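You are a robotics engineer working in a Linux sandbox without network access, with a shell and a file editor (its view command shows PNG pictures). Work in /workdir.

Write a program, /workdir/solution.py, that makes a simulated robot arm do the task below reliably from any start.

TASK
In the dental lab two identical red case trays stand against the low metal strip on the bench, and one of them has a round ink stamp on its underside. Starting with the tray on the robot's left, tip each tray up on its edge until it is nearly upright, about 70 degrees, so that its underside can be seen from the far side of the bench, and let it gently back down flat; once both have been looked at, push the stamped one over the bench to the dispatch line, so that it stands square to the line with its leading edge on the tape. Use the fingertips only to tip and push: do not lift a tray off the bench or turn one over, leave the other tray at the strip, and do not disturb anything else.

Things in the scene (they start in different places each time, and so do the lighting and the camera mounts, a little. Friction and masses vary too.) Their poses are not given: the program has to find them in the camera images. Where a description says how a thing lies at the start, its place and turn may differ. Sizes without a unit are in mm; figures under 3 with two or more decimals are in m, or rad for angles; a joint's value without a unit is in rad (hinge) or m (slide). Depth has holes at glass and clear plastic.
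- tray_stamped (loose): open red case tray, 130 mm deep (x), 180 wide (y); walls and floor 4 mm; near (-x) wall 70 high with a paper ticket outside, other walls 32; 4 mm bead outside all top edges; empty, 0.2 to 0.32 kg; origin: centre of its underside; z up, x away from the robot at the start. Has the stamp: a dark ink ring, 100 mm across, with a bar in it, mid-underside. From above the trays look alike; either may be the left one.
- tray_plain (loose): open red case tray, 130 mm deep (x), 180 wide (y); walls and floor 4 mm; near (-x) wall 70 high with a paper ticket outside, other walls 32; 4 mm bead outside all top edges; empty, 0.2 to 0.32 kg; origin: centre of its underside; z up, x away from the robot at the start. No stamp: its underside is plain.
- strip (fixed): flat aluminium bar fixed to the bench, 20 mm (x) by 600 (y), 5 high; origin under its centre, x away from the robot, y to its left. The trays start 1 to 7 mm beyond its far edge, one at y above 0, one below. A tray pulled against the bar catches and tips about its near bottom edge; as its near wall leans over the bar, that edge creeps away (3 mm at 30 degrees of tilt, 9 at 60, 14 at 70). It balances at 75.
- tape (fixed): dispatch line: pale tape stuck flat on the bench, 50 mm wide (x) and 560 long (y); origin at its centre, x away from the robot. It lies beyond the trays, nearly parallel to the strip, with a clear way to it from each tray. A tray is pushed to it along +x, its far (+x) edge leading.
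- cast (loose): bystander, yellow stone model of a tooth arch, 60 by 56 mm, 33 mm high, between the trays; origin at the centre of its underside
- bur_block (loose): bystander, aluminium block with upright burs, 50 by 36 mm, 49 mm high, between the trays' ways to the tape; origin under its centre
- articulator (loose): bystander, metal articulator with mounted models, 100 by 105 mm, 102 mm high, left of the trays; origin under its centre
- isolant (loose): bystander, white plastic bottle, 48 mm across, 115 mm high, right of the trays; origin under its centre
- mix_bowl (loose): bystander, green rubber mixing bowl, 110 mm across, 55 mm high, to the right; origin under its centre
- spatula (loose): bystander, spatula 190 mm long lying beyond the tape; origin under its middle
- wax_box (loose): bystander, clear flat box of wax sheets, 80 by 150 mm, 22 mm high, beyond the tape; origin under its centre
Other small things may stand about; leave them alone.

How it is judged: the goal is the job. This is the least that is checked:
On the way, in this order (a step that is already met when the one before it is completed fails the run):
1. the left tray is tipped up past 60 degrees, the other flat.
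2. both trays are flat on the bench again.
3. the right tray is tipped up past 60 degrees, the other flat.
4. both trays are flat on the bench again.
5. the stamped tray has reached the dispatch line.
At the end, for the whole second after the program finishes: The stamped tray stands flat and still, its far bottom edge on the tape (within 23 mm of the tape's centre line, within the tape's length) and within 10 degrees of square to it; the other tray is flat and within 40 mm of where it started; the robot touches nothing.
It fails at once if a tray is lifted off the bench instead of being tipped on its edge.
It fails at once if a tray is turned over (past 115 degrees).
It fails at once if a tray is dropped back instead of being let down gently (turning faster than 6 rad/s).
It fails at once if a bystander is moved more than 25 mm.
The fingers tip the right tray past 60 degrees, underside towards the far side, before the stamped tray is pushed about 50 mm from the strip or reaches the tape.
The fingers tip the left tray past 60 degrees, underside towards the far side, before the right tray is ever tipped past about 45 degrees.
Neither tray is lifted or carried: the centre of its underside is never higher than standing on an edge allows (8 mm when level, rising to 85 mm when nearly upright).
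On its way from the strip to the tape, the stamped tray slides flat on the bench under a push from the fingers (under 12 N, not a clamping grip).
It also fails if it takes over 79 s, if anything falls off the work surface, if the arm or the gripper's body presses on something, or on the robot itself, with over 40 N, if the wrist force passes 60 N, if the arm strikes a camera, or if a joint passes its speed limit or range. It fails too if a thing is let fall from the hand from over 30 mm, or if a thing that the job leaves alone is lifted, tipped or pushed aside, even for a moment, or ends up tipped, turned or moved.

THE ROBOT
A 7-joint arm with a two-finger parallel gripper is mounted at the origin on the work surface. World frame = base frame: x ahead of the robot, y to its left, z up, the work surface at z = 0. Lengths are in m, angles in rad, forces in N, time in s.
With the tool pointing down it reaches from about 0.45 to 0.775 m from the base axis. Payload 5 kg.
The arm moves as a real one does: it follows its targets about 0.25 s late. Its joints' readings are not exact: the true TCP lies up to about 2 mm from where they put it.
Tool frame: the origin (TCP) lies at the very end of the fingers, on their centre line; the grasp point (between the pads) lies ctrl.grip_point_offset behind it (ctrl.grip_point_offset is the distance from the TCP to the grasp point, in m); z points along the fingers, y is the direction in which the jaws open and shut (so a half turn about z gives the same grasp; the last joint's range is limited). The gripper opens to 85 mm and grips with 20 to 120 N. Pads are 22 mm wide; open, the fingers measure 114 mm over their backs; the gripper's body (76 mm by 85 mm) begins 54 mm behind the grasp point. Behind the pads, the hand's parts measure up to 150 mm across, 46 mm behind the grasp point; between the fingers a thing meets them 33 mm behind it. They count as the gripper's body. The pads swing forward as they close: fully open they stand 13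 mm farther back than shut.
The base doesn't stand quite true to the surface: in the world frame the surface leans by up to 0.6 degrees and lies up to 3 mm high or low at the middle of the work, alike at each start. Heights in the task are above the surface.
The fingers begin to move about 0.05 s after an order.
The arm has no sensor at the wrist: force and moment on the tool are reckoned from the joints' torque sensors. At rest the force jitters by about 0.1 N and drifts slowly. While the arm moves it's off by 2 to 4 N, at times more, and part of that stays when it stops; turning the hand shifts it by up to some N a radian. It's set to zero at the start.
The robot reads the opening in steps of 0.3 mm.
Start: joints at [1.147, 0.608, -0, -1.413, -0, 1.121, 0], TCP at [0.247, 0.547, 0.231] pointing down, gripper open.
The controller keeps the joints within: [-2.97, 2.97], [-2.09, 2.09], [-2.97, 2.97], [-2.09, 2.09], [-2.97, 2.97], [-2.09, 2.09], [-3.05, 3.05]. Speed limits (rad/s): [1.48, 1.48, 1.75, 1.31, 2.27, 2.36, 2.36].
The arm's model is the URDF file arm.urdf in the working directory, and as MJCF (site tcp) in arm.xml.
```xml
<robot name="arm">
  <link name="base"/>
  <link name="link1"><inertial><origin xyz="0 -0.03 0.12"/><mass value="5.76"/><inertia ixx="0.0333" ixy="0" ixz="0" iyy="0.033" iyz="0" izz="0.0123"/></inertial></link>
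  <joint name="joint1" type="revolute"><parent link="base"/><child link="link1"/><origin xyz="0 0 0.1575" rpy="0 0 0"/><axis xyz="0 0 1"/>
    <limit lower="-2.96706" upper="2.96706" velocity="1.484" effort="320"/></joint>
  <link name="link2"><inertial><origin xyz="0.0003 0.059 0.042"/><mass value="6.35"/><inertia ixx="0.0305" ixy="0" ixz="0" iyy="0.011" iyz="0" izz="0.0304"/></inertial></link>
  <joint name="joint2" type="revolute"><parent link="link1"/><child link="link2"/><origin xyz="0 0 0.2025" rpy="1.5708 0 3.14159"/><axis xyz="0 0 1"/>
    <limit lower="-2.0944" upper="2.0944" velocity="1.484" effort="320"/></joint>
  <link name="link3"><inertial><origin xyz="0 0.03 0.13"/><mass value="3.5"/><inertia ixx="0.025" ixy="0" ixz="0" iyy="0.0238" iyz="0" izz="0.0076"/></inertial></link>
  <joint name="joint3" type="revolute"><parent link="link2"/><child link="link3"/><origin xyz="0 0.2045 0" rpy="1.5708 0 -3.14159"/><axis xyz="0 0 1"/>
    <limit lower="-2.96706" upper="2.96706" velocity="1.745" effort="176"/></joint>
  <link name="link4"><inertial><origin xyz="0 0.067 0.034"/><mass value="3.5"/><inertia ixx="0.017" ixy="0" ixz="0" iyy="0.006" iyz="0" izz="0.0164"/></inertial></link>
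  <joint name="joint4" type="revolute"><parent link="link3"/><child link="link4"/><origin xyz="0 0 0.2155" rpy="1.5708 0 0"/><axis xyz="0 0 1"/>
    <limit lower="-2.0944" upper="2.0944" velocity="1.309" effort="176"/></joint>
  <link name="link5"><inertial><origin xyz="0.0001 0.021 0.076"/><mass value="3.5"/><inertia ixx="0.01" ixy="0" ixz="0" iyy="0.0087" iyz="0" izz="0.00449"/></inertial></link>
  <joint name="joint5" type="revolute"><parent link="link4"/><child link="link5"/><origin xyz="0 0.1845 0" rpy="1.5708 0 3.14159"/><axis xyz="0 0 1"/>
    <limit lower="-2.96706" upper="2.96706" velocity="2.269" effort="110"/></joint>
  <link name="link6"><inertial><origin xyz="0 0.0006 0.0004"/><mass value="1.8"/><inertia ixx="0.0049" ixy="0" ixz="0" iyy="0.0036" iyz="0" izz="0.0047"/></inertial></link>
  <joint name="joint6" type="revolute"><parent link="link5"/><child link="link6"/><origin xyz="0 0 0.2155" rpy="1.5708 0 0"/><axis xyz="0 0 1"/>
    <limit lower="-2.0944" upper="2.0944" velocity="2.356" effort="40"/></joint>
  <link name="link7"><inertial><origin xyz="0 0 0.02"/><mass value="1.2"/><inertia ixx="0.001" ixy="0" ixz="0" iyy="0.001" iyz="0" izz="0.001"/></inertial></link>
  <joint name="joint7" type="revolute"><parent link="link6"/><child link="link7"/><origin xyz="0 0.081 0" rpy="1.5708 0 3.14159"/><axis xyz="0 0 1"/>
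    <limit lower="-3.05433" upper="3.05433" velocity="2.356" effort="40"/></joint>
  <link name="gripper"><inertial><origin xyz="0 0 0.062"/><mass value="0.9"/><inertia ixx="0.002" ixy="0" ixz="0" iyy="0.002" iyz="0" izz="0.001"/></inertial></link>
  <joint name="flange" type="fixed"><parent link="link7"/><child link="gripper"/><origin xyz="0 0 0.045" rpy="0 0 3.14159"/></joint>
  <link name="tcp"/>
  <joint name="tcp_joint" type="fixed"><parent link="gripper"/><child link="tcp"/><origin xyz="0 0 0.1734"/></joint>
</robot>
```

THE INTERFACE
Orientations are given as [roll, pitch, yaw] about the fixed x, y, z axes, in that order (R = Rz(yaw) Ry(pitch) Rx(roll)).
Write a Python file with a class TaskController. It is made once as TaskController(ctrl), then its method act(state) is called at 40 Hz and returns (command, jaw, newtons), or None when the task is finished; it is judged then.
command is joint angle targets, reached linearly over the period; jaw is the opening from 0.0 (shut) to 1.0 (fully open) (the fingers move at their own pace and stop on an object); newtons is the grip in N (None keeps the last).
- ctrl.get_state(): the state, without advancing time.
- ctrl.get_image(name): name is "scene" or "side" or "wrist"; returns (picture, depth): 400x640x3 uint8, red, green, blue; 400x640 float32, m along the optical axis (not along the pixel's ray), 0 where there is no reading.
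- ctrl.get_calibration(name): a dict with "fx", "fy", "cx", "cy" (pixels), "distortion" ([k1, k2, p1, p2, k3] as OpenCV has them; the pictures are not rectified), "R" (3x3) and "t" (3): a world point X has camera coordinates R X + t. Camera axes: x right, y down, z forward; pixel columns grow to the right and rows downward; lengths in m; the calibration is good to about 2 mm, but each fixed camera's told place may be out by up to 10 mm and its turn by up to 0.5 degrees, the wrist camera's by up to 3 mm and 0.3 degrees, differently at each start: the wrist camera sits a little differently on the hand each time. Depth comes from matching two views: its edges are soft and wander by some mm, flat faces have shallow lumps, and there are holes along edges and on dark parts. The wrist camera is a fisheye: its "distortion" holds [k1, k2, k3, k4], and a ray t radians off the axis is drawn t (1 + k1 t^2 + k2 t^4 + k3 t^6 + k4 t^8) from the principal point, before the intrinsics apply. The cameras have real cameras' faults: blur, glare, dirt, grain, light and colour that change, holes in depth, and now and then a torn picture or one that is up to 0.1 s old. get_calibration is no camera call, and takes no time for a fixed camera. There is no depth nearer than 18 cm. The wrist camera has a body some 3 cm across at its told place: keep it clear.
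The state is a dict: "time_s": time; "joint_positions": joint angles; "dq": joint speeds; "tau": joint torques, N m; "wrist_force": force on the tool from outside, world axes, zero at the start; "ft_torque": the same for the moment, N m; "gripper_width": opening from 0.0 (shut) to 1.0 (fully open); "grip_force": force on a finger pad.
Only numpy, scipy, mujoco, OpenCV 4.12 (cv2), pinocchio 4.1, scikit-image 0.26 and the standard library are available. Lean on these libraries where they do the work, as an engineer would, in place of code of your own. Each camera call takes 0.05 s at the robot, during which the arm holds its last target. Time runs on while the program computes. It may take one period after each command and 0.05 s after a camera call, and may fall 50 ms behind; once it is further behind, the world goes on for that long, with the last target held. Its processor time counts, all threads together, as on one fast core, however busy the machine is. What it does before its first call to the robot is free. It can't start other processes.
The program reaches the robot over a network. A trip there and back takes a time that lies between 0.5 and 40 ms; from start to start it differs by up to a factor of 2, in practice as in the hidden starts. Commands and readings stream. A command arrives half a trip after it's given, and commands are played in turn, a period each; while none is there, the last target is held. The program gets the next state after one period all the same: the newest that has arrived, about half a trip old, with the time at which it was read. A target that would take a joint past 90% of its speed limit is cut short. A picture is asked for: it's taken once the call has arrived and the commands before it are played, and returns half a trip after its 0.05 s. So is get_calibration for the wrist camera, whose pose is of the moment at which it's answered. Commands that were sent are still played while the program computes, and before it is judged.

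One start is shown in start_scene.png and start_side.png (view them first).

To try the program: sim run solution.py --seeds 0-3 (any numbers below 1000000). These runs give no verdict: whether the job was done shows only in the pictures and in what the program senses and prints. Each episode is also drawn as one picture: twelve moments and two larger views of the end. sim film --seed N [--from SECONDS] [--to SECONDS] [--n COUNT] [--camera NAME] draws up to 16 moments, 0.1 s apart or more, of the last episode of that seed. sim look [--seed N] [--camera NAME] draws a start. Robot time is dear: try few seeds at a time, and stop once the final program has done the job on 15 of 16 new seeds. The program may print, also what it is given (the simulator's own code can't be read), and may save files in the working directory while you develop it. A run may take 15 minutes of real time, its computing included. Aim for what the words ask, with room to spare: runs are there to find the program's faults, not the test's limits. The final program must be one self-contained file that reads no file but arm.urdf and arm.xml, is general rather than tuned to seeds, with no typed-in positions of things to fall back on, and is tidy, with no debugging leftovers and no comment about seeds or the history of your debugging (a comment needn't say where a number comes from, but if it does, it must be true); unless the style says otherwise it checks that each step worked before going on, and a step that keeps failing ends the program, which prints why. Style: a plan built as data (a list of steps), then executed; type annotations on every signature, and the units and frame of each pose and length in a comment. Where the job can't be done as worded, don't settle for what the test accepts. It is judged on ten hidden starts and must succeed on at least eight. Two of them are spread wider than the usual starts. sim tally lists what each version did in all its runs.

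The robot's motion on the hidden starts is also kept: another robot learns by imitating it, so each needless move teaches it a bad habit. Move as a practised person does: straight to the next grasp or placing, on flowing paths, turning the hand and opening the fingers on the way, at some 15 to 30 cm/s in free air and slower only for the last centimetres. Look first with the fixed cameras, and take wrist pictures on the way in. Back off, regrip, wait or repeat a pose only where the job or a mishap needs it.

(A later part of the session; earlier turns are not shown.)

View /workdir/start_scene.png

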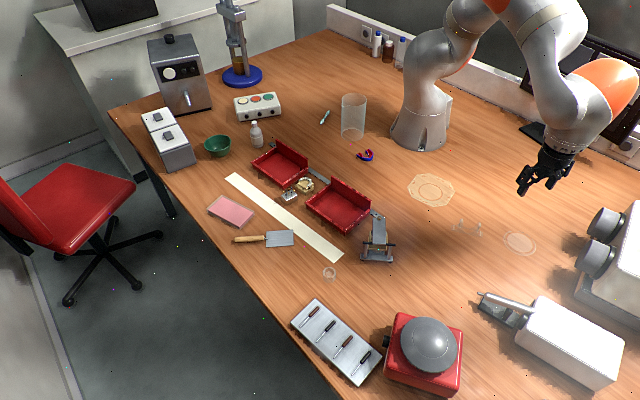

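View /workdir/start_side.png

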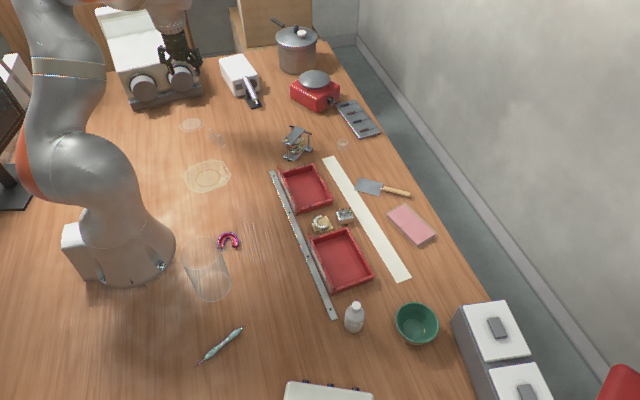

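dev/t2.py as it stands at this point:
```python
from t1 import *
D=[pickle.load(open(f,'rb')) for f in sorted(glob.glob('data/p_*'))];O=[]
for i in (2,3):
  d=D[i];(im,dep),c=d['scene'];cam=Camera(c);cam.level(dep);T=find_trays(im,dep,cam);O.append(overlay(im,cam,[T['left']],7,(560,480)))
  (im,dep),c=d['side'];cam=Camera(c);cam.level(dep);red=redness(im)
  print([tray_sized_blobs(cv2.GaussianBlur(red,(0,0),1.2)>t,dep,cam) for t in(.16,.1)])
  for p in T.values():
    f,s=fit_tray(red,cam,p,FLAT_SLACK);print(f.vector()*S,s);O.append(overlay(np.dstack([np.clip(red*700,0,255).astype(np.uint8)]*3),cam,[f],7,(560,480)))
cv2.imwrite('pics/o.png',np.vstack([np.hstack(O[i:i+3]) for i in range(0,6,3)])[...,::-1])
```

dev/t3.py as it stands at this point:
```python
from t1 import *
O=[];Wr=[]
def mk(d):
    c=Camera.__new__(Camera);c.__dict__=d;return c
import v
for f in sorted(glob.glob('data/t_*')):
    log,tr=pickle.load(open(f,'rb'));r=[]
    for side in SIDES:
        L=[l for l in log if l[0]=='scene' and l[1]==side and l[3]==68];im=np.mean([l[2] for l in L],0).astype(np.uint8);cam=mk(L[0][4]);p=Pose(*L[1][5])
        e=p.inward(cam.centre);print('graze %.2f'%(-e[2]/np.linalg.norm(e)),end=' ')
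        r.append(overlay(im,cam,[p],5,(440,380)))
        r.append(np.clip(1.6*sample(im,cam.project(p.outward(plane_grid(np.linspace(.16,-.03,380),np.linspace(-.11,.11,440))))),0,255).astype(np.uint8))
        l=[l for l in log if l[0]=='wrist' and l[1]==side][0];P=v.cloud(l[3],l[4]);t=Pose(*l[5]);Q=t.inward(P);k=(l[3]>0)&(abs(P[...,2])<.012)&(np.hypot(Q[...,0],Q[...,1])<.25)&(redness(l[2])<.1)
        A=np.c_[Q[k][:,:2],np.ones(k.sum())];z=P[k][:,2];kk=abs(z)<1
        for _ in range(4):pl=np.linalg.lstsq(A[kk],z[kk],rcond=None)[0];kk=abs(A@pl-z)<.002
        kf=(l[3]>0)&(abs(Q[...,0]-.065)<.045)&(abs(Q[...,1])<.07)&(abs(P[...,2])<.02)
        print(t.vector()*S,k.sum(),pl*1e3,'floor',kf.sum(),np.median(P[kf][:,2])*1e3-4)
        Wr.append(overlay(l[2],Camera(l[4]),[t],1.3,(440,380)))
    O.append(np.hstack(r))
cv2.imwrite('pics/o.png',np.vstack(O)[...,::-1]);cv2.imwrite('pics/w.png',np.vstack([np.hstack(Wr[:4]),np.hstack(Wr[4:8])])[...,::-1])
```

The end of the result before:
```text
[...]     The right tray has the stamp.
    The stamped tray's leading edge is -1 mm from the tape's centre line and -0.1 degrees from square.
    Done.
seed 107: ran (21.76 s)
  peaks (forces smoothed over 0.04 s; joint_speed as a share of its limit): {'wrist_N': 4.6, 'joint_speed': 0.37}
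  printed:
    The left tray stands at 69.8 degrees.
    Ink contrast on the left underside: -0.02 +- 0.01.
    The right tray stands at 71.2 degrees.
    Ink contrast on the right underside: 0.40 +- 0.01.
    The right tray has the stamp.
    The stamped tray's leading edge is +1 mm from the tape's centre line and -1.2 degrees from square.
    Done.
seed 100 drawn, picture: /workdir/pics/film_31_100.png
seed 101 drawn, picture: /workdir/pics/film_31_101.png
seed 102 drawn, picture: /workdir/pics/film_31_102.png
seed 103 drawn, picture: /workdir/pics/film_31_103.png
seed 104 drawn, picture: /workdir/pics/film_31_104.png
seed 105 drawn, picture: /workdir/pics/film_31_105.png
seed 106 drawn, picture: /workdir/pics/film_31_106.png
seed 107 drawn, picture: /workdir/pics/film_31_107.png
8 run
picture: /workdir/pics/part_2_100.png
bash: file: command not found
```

```bash
cd /workdir; sim run solution.py --seeds 108-115 | tee dev/f2.txt | grep -v drawn; python3 - <<'E'
import cv2,numpy as np,glob
print(cv2.imread('pics/part_2_100.png').shape)
O=[]
for s in range(100,116):
    im=cv2.imread(sorted(glob.glob(f'pics/film_*_{s}.png'))[-1])[715:1025,0:600].copy();cv2.putText(im,str(s),(5,25),0,.8,(255,255,0),2);O.append(im)
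O+=[O[0]*0]*2
cv2.imwrite('pics/o.png',np.vstack([np.hstack(O[i:i+3]) for i in range(0,18,3)]))
E
```

View /workdir/pics/o.png

```text
seed 108: ran (22.63 s)
  peaks (forces smoothed over 0.04 s; joint_speed as a share of its limit): {'wrist_N': 5.33, 'joint_speed': 0.38}
  printed:
    The left tray stands at 71.8 degrees.
    Ink contrast on the left underside: 0.78 +- 0.02.
    The right tray stands at 70.0 degrees.
    Ink contrast on the right underside: 0.04 +- 0.01.
    The left tray has the stamp.
    The stamped tray's leading edge is -3 mm from the tape's centre line and -0.6 degrees from square.
    Done.
seed 109: ran (22.82 s)
  peaks (forces smoothed over 0.04 s; joint_speed as a share of its limit): {'wrist_N': 5.36, 'joint_speed': 0.38}
  printed:
    The left tray stands at 68.8 degrees.
    Ink contrast on the left underside: 0.13 +- 0.03.
    The right tray stands at 71.1 degrees.
    Ink contrast on the right underside: 0.44 +- 0.02.
    The right tray has the stamp.
    The stamped tray's leading edge is +1 mm from the tape's centre line and +0.3 degrees from square.
    Done.
seed 110: ran (21.32 s)
  peaks (forces smoothed over 0.04 s; joint_speed as a share of its limit): {'wrist_N': 5.21, 'joint_speed': 0.38}
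  printed:
    The left tray stands at 70.1 degrees.
    Ink contrast on the left underside: 0.00 +- 0.01.
    The right tray stands at 70.3 degrees.
    Ink contrast on the right underside: 0.54 +- 0.02.
    The right tray has the stamp.
    The stamped tray's leading edge is -2 mm from the tape's centre line and -1.4 degrees from square.
    Done.
seed 111: ran (23.05 s)
  peaks (forces smoothed over 0.04 s; joint_speed as a share of its limit): {'wrist_N': 4.71, 'joint_speed': 0.4}
  printed:
    The left tray stands at 70.6 degrees.
    Ink contrast on the left underside: 0.08 +- 0.02.
    The right tray stands at 71.2 degrees.
    Ink contrast on the right underside: 0.40 +- 0.02.
    The right tray has the stamp.
    The stamped tray's leading edge is -2 mm from the tape's centre line and -1.5 degrees from square.
    Done.
seed 112: ran (23.57 s)
  peaks (forces smoothed over 0.04 s; joint_speed as a share of its limit): {'wrist_N': 5.14, 'joint_speed': 0.36}
  printed:
    The left tray stands at 69.4 degrees.
    Ink contrast on the left underside: 0.64 +- 0.02.
    The right tray stands at 70.9 degrees.
    Ink contrast on the right underside: 0.03 +- 0.01.
    The left tray has the stamp.
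    The stamped tray's leading edge is -0 mm from the tape's centre line and -0.3 degrees from square.
    Done.
seed 113: ran (22.8 s)
  peaks (forces smoothed over 0.04 s; joint_speed as a share of its limit): {'wrist_N': 4.69, 'joint_speed': 0.38}
  printed:
    The left tray stands at 67.6 degrees.
    Ink contrast on the left underside: 0.45 +- 0.02.
    The right tray stands at 69.6 degrees.
    Ink contrast on the right underside: 0.02 +- 0.01.
    The left tray has the stamp.
    The stamped tray's leading edge is -7 mm from the tape's centre line and -0.1 degrees from square.
    Done.
seed 114: ran (22.72 s)
  peaks (forces smoothed over 0.04 s; joint_speed as a share of its limit): {'wrist_N': 4.55, 'joint_speed': 0.4}
  printed:
    The left tray stands at 70.3 degrees.
    Ink contrast on the left underside: 0.75 +- 0.02.
    The right tray stands at 67.7 degrees.
    Ink contrast on the right underside: 0.05 +- 0.01.
    The left tray has the stamp.
    The stamped tray's leading edge is -12 mm from the tape's centre line and -0.7 degrees from square.
    Done.
seed 115: ran (21.06 s)
  peaks (forces smoothed over 0.04 s; joint_speed as a share of its limit): {'wrist_N': 4.71, 'joint_speed': 0.41}
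  printed:
    The left tray stands at 68.6 degrees.
    Ink contrast on the left underside: -0.01 +- 0.01.
    The right tray stands at 71.7 degrees.
    Ink contrast on the right underside: 0.81 +- 0.02.
    The right tray has the stamp.
    The stamped tray's leading edge is +0 mm from the tape's centre line and -0.1 degrees from square.
    Done.
8 run
(450, 1200, 3)
```

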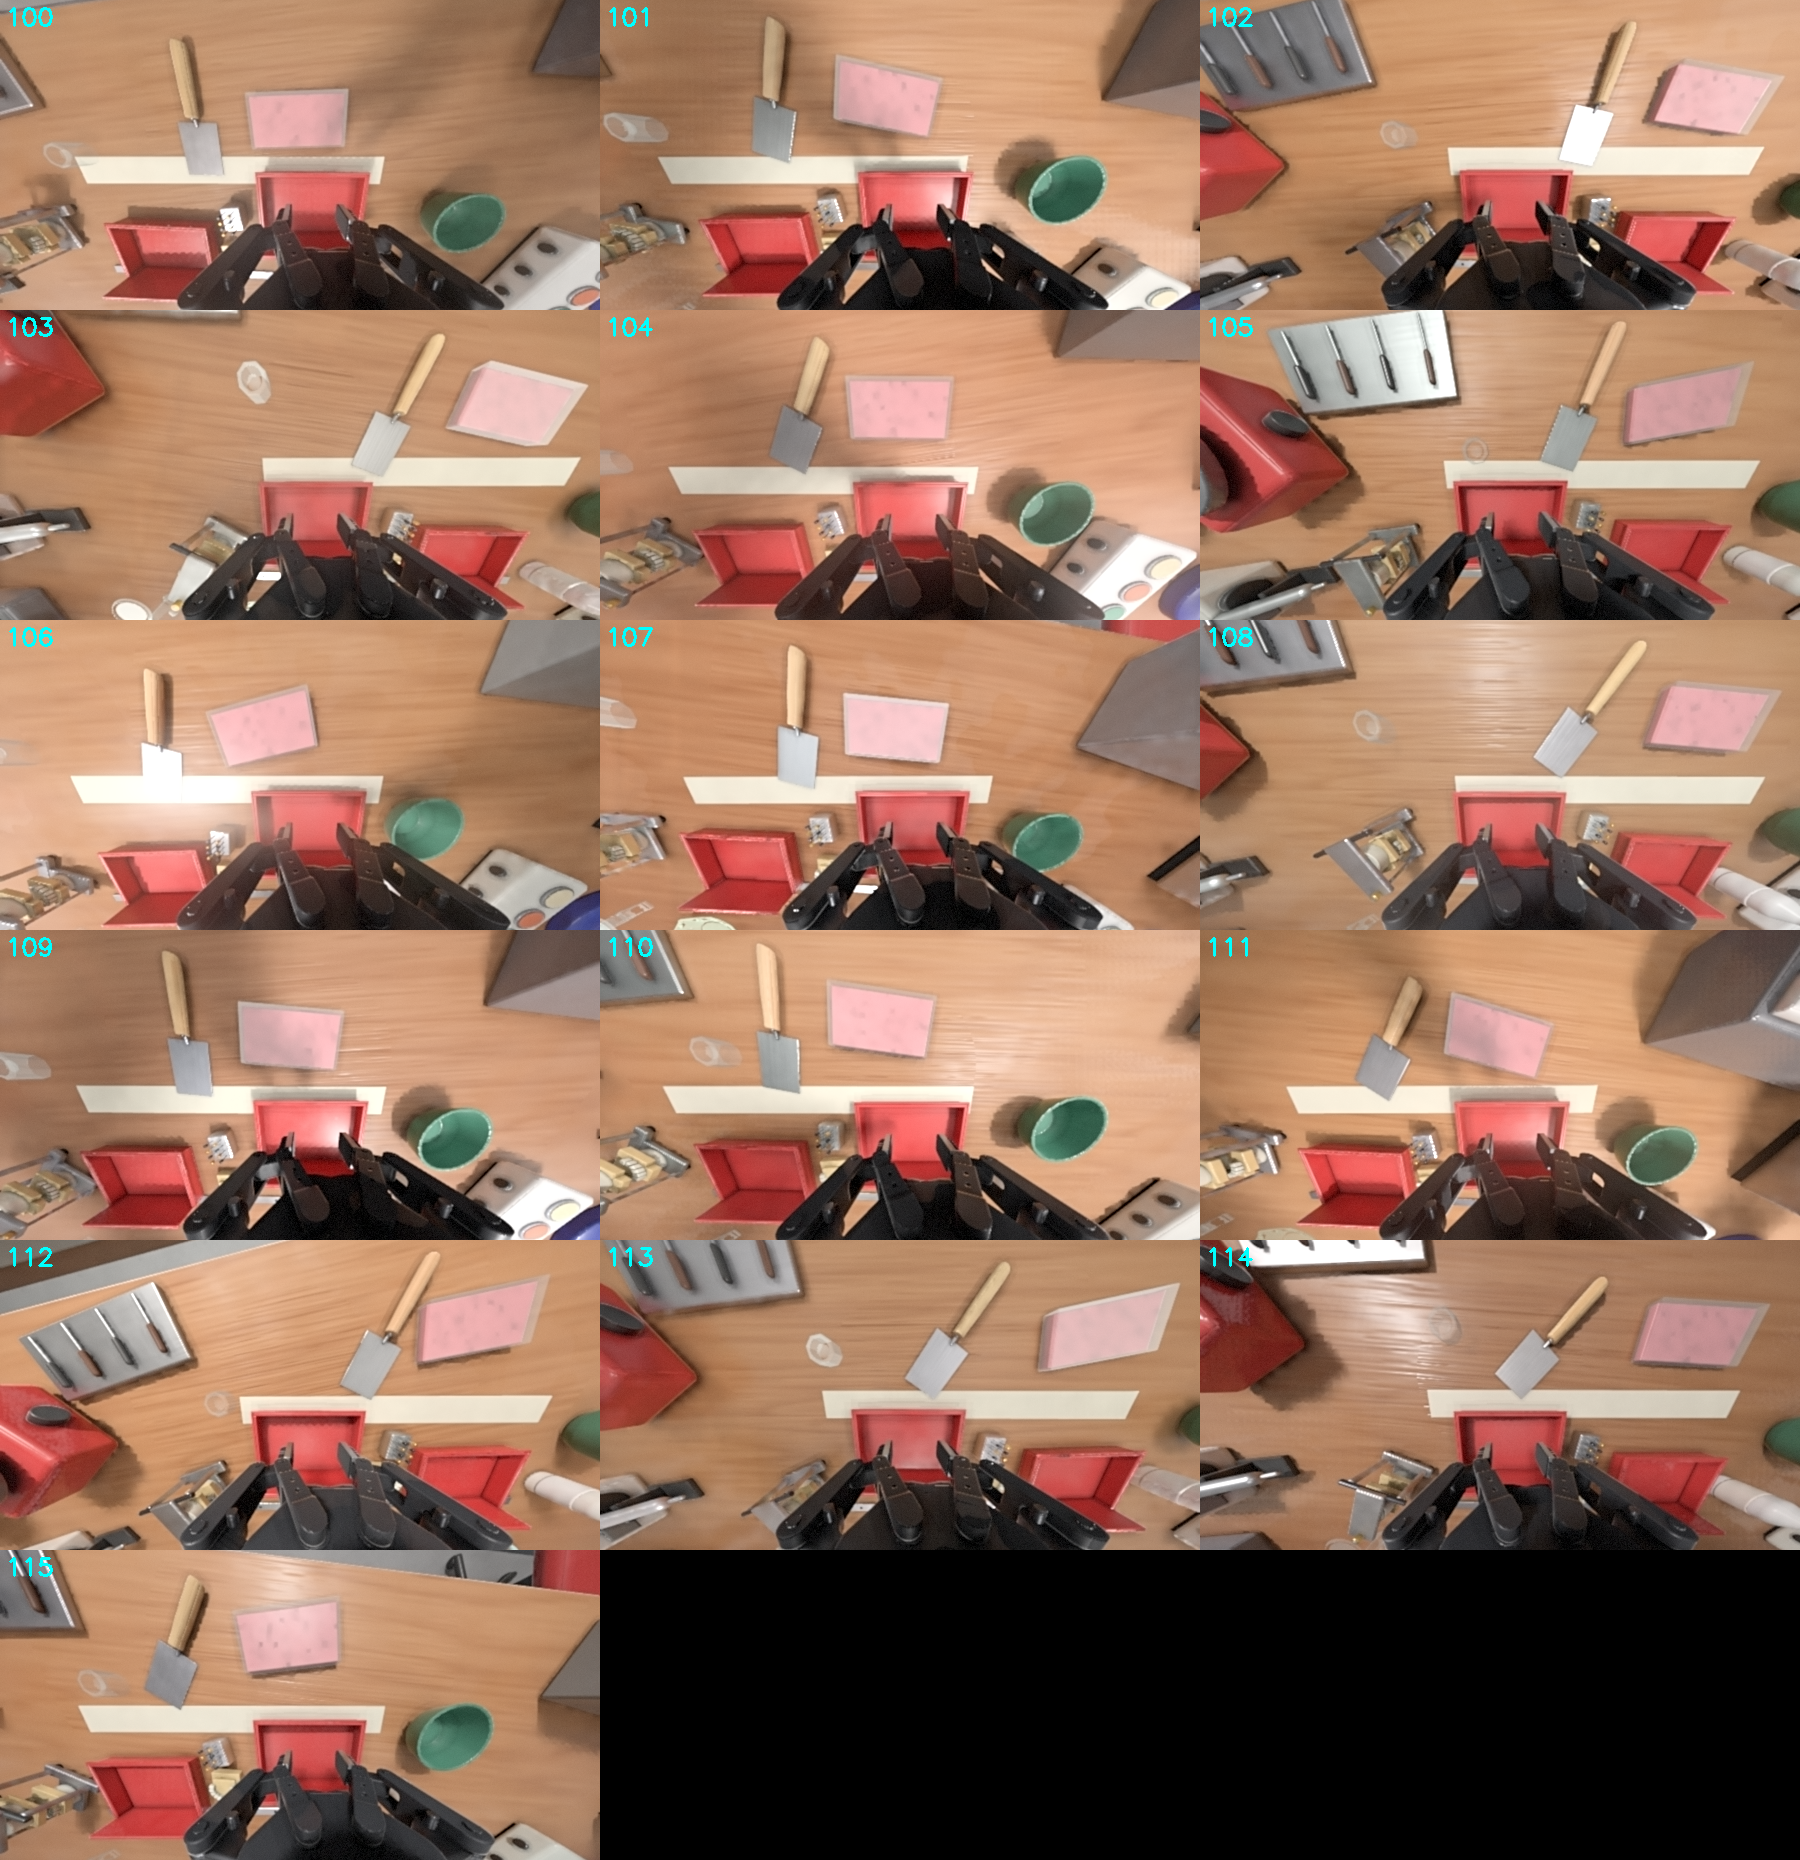

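```bash
cd /workdir; cat > dev/chk.py <<'E'
import subprocess,re,cv2,numpy as np
txt=open('dev/f1.txt').read()+open('dev/f2.txt').read()
def film(s,a,b):
    o=subprocess.run(f'sim film --seed {s} --from {a} --to {b} --n 2 --camera scene',shell=True,capture_output=True,text=True).stdout
    im=cv2.imread(re.search(r'/workdir\S+png',o)[0]);return im[:,:600],im[:,600:]
D=[];T=[]
for s,t,side in re.findall(r'seed (\d+): ran \(([\d.]+) s.*?The (\w+) tray has',txt,re.S):
    a,b=film(s,0,float(t)-.05);d=np.clip(128+1.5*(b.astype(float)-a),0,255).astype(np.uint8)
    d=cv2.resize(d[100:325,150:450],(440,330));cv2.putText(d,s,(5,25),0,.8,(0,0,0),2);D.append(d)
    a,b=film(s,6.1,13.8);d=np.hstack([cv2.resize(a[140:280,240:420],(440,342),interpolation=2),cv2.resize(b[95:235,180:360],(440,342),interpolation=2)]);cv2.putText(d,s+side,(5,25),0,.8,(255,255,0),2)
    if s in('100','104','107','109','111','113'):T.append(d)
cv2.imwrite('pics/o.png',np.vstack([np.hstack(D[i:i+4]) for i in range(0,16,4)]));cv2.imwrite('pics/w.png',np.vstack([np.hstack(T[i:i+2]) for i in range(0,6,2)]))
E
python3 dev/chk.py; sim tally | tail -20; grep -niE 'seed|debug|pickle|todo' solution.py; sed -n 1,50p solution.py
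```

View /workdir/pics/o.png

View /workdir/pics/w.png

```text
version 1, dev/probe.py: 8 runs, on seeds 0-7; peak wrist force 0 N, highest fall 0 mm, largest shift of a thing to be left alone 0 mm
version 2, dev/probe2.py: 2 runs, on seeds 2-3; peak wrist force 2 N, highest fall 0 mm, largest shift of a thing to be left alone 0 mm
version 3, dev/probe3.py: 4 runs, on seeds 0-3; peak wrist force 6 N, highest fall 0 mm, largest shift of a thing to be left alone 4 mm
version 4, dev/run.py: 4 runs, on seeds 0,2,4-5; peak wrist force 5 N, highest fall 0 mm, largest shift of a thing to be left alone 4 mm
version 5, dev/run.py: 4 runs, on seeds 0,4,6-7; peak wrist force 6 N, highest fall 0 mm, largest shift of a thing to be left alone 4 mm
version 6, dev/stress.py: 1 runs, on seeds 6; peak wrist force 4 N, highest fall 0 mm, largest shift of a thing to be left alone 104 mm
version 7, solution.py as it stands: 16 runs, on seeds 100-115; peak wrist force 6 N, highest fall 0 mm, largest shift of a thing to be left alone 4 mm
"""Tip two case trays to find the stamped one, then push that one to the dispatch line.

Units: metres, radians, seconds and newtons, unless a comment says otherwise.
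Frames:
  world  the robot's base frame.
  bench  the world as one fixed camera has it, levelled so that the bench is at z = 0.
         It may be a centimetre or two out, so it serves for approaches and relative measures.
  tray   origin at the middle of the near bottom edge (the heel), x to the far wall, z up the walls.
  row    origin midway between the two trays' heels at the start, y through both, to the left.
  tape   origin at the tape's centre, x away from the robot, y along the tape.
"""
from __future__ import annotations

import contextlib
import itertools
from dataclasses import dataclass, replace
from typing import Any, Callable, Iterable, Iterator, Optional, Sequence

import cv2
import mujoco
import numpy as np
from scipy import ndimage
from scipy.interpolate import BSpline
from scipy.spatial.transform import Rotation

cv2.setNumThreads(1)

Array = np.ndarray
Command = tuple[Array, float, float]  # joint targets (rad), jaw opening (0..1), grip (N)

SIDES = ("left", "right")
FIXED_CAMERAS = ("scene", "side")

# Sizes of things, m.
TRAY_DEPTH, TRAY_WIDTH, WALL = 0.130, 0.180, 0.004
TRAY_BOXES = np.array([  # the tray's outer shape as (low, high) box corners, m, tray frame
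    [[0.000, -0.090, 0.000], [0.130, 0.090, 0.032]],   # body
    [[0.000, -0.094, 0.028], [0.134, 0.094, 0.032]],   # bead of the low walls
    [[0.000, -0.090, 0.000], [0.004, 0.090, 0.070]],   # near wall
    [[-0.004, -0.094, 0.066], [0.000, 0.094, 0.070]],  # its bead
])
STRIP_HEIGHT, STRIP_GAP = 0.005, 0.004  # the gap is the mean one from strip to heel
TAPE_WIDTH, TAPE_LENGTH = 0.050, 0.560
STAMP_RADIUS = 0.050
LEADING_EDGE = np.array([TRAY_DEPTH, 0.0, 0.0])  # middle of the far bottom edge, tray frame

MIN_SUPPORT = 0.55  # share of a tray's outline that a fixed camera must find


class StepFailed(Exception):
```

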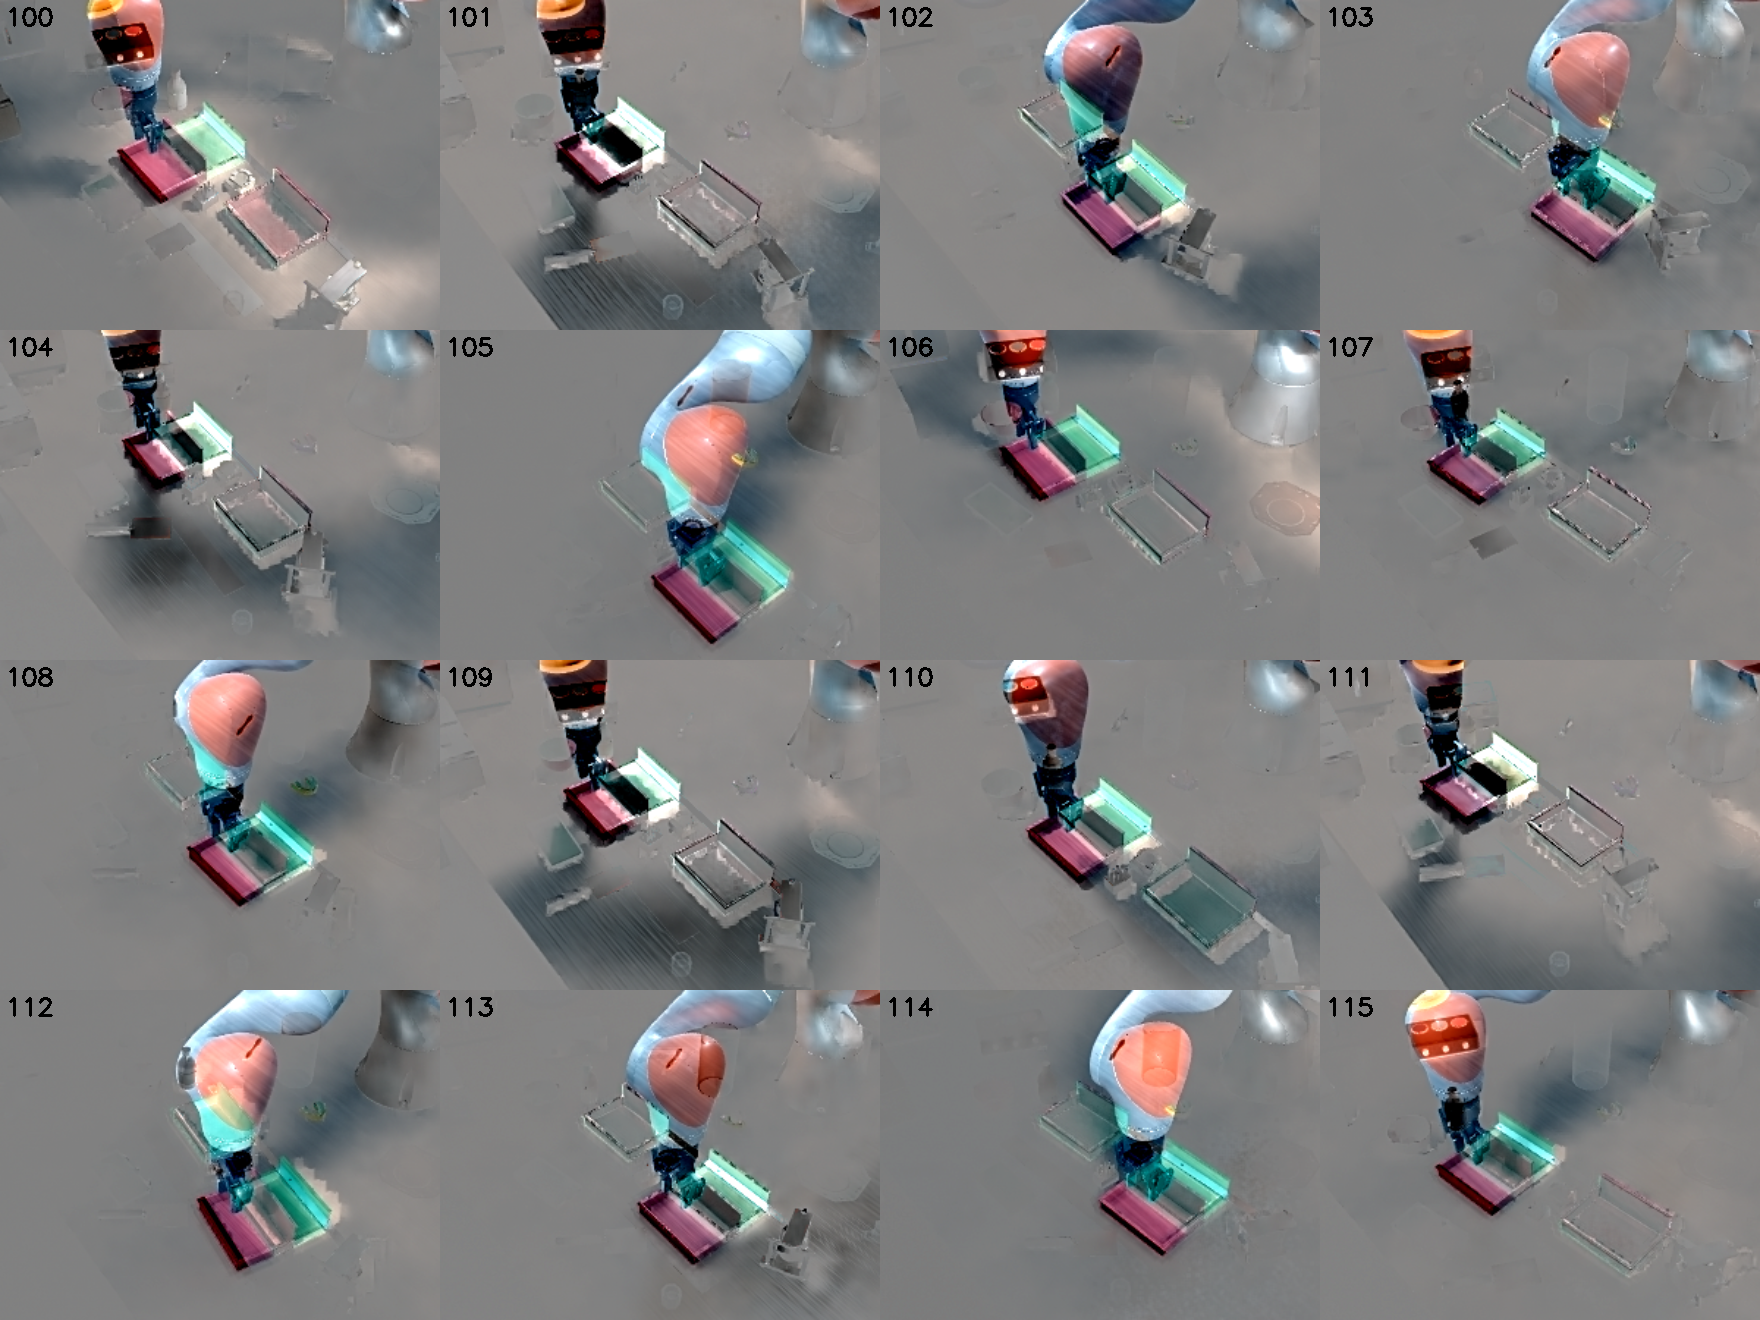

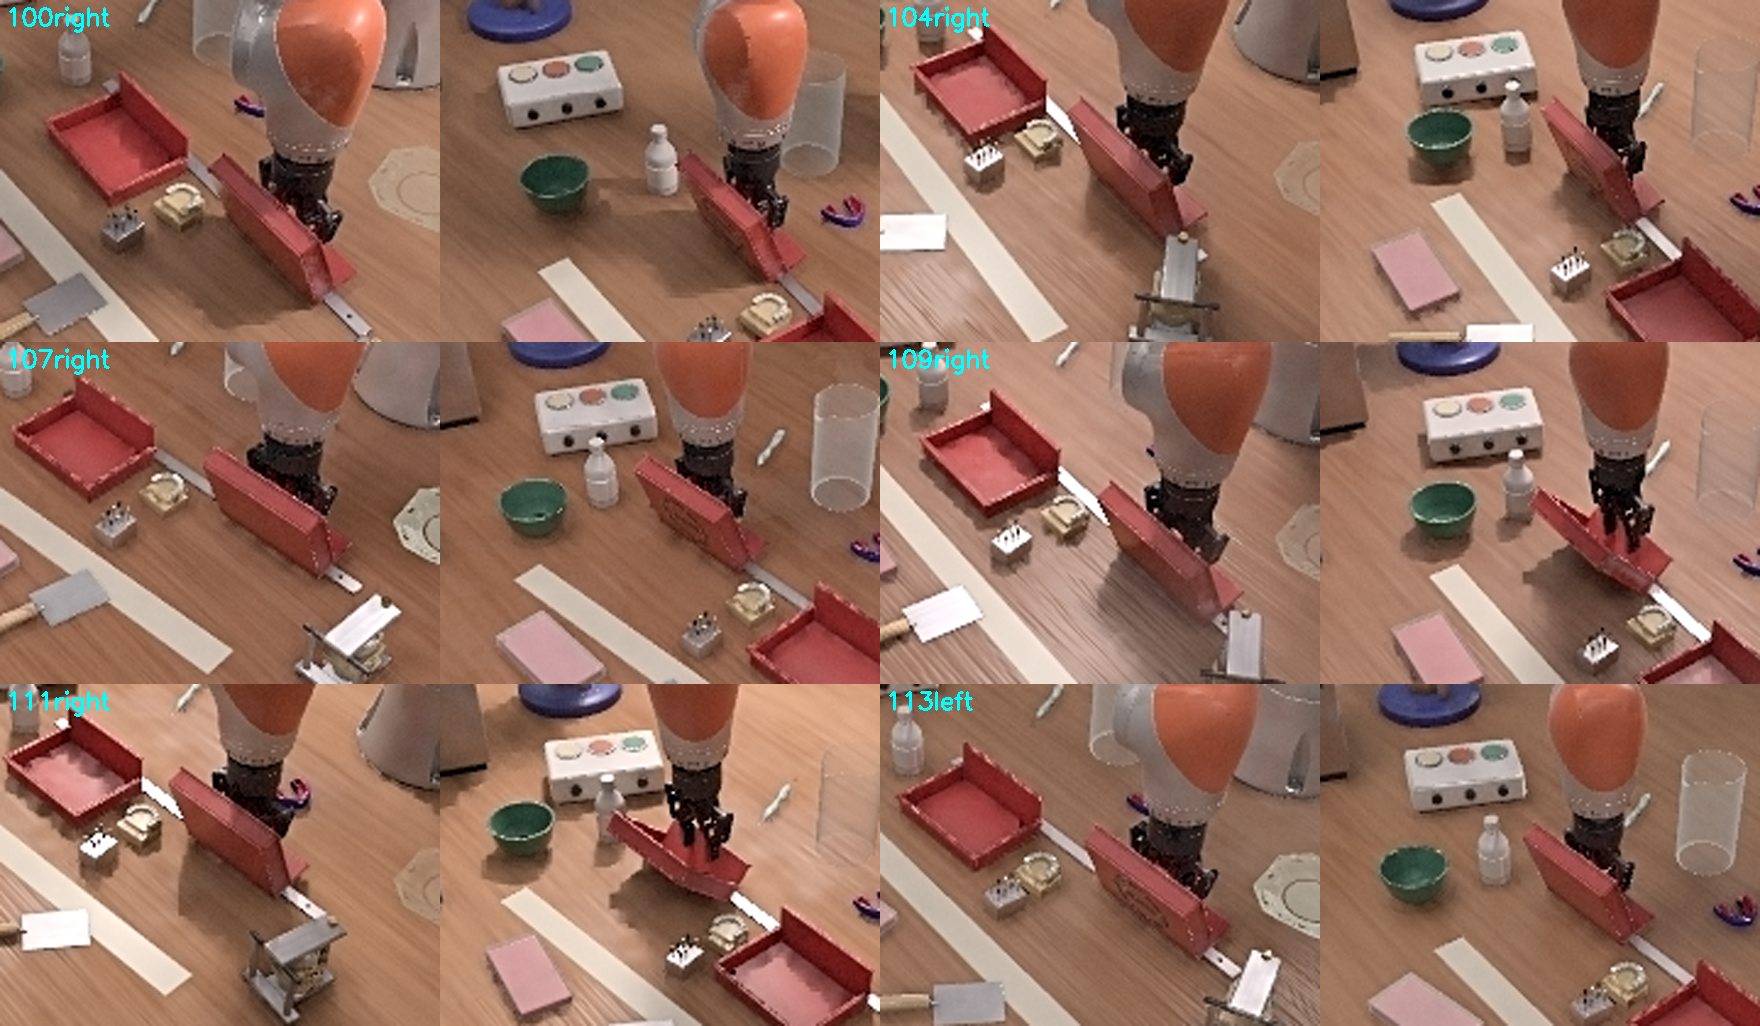

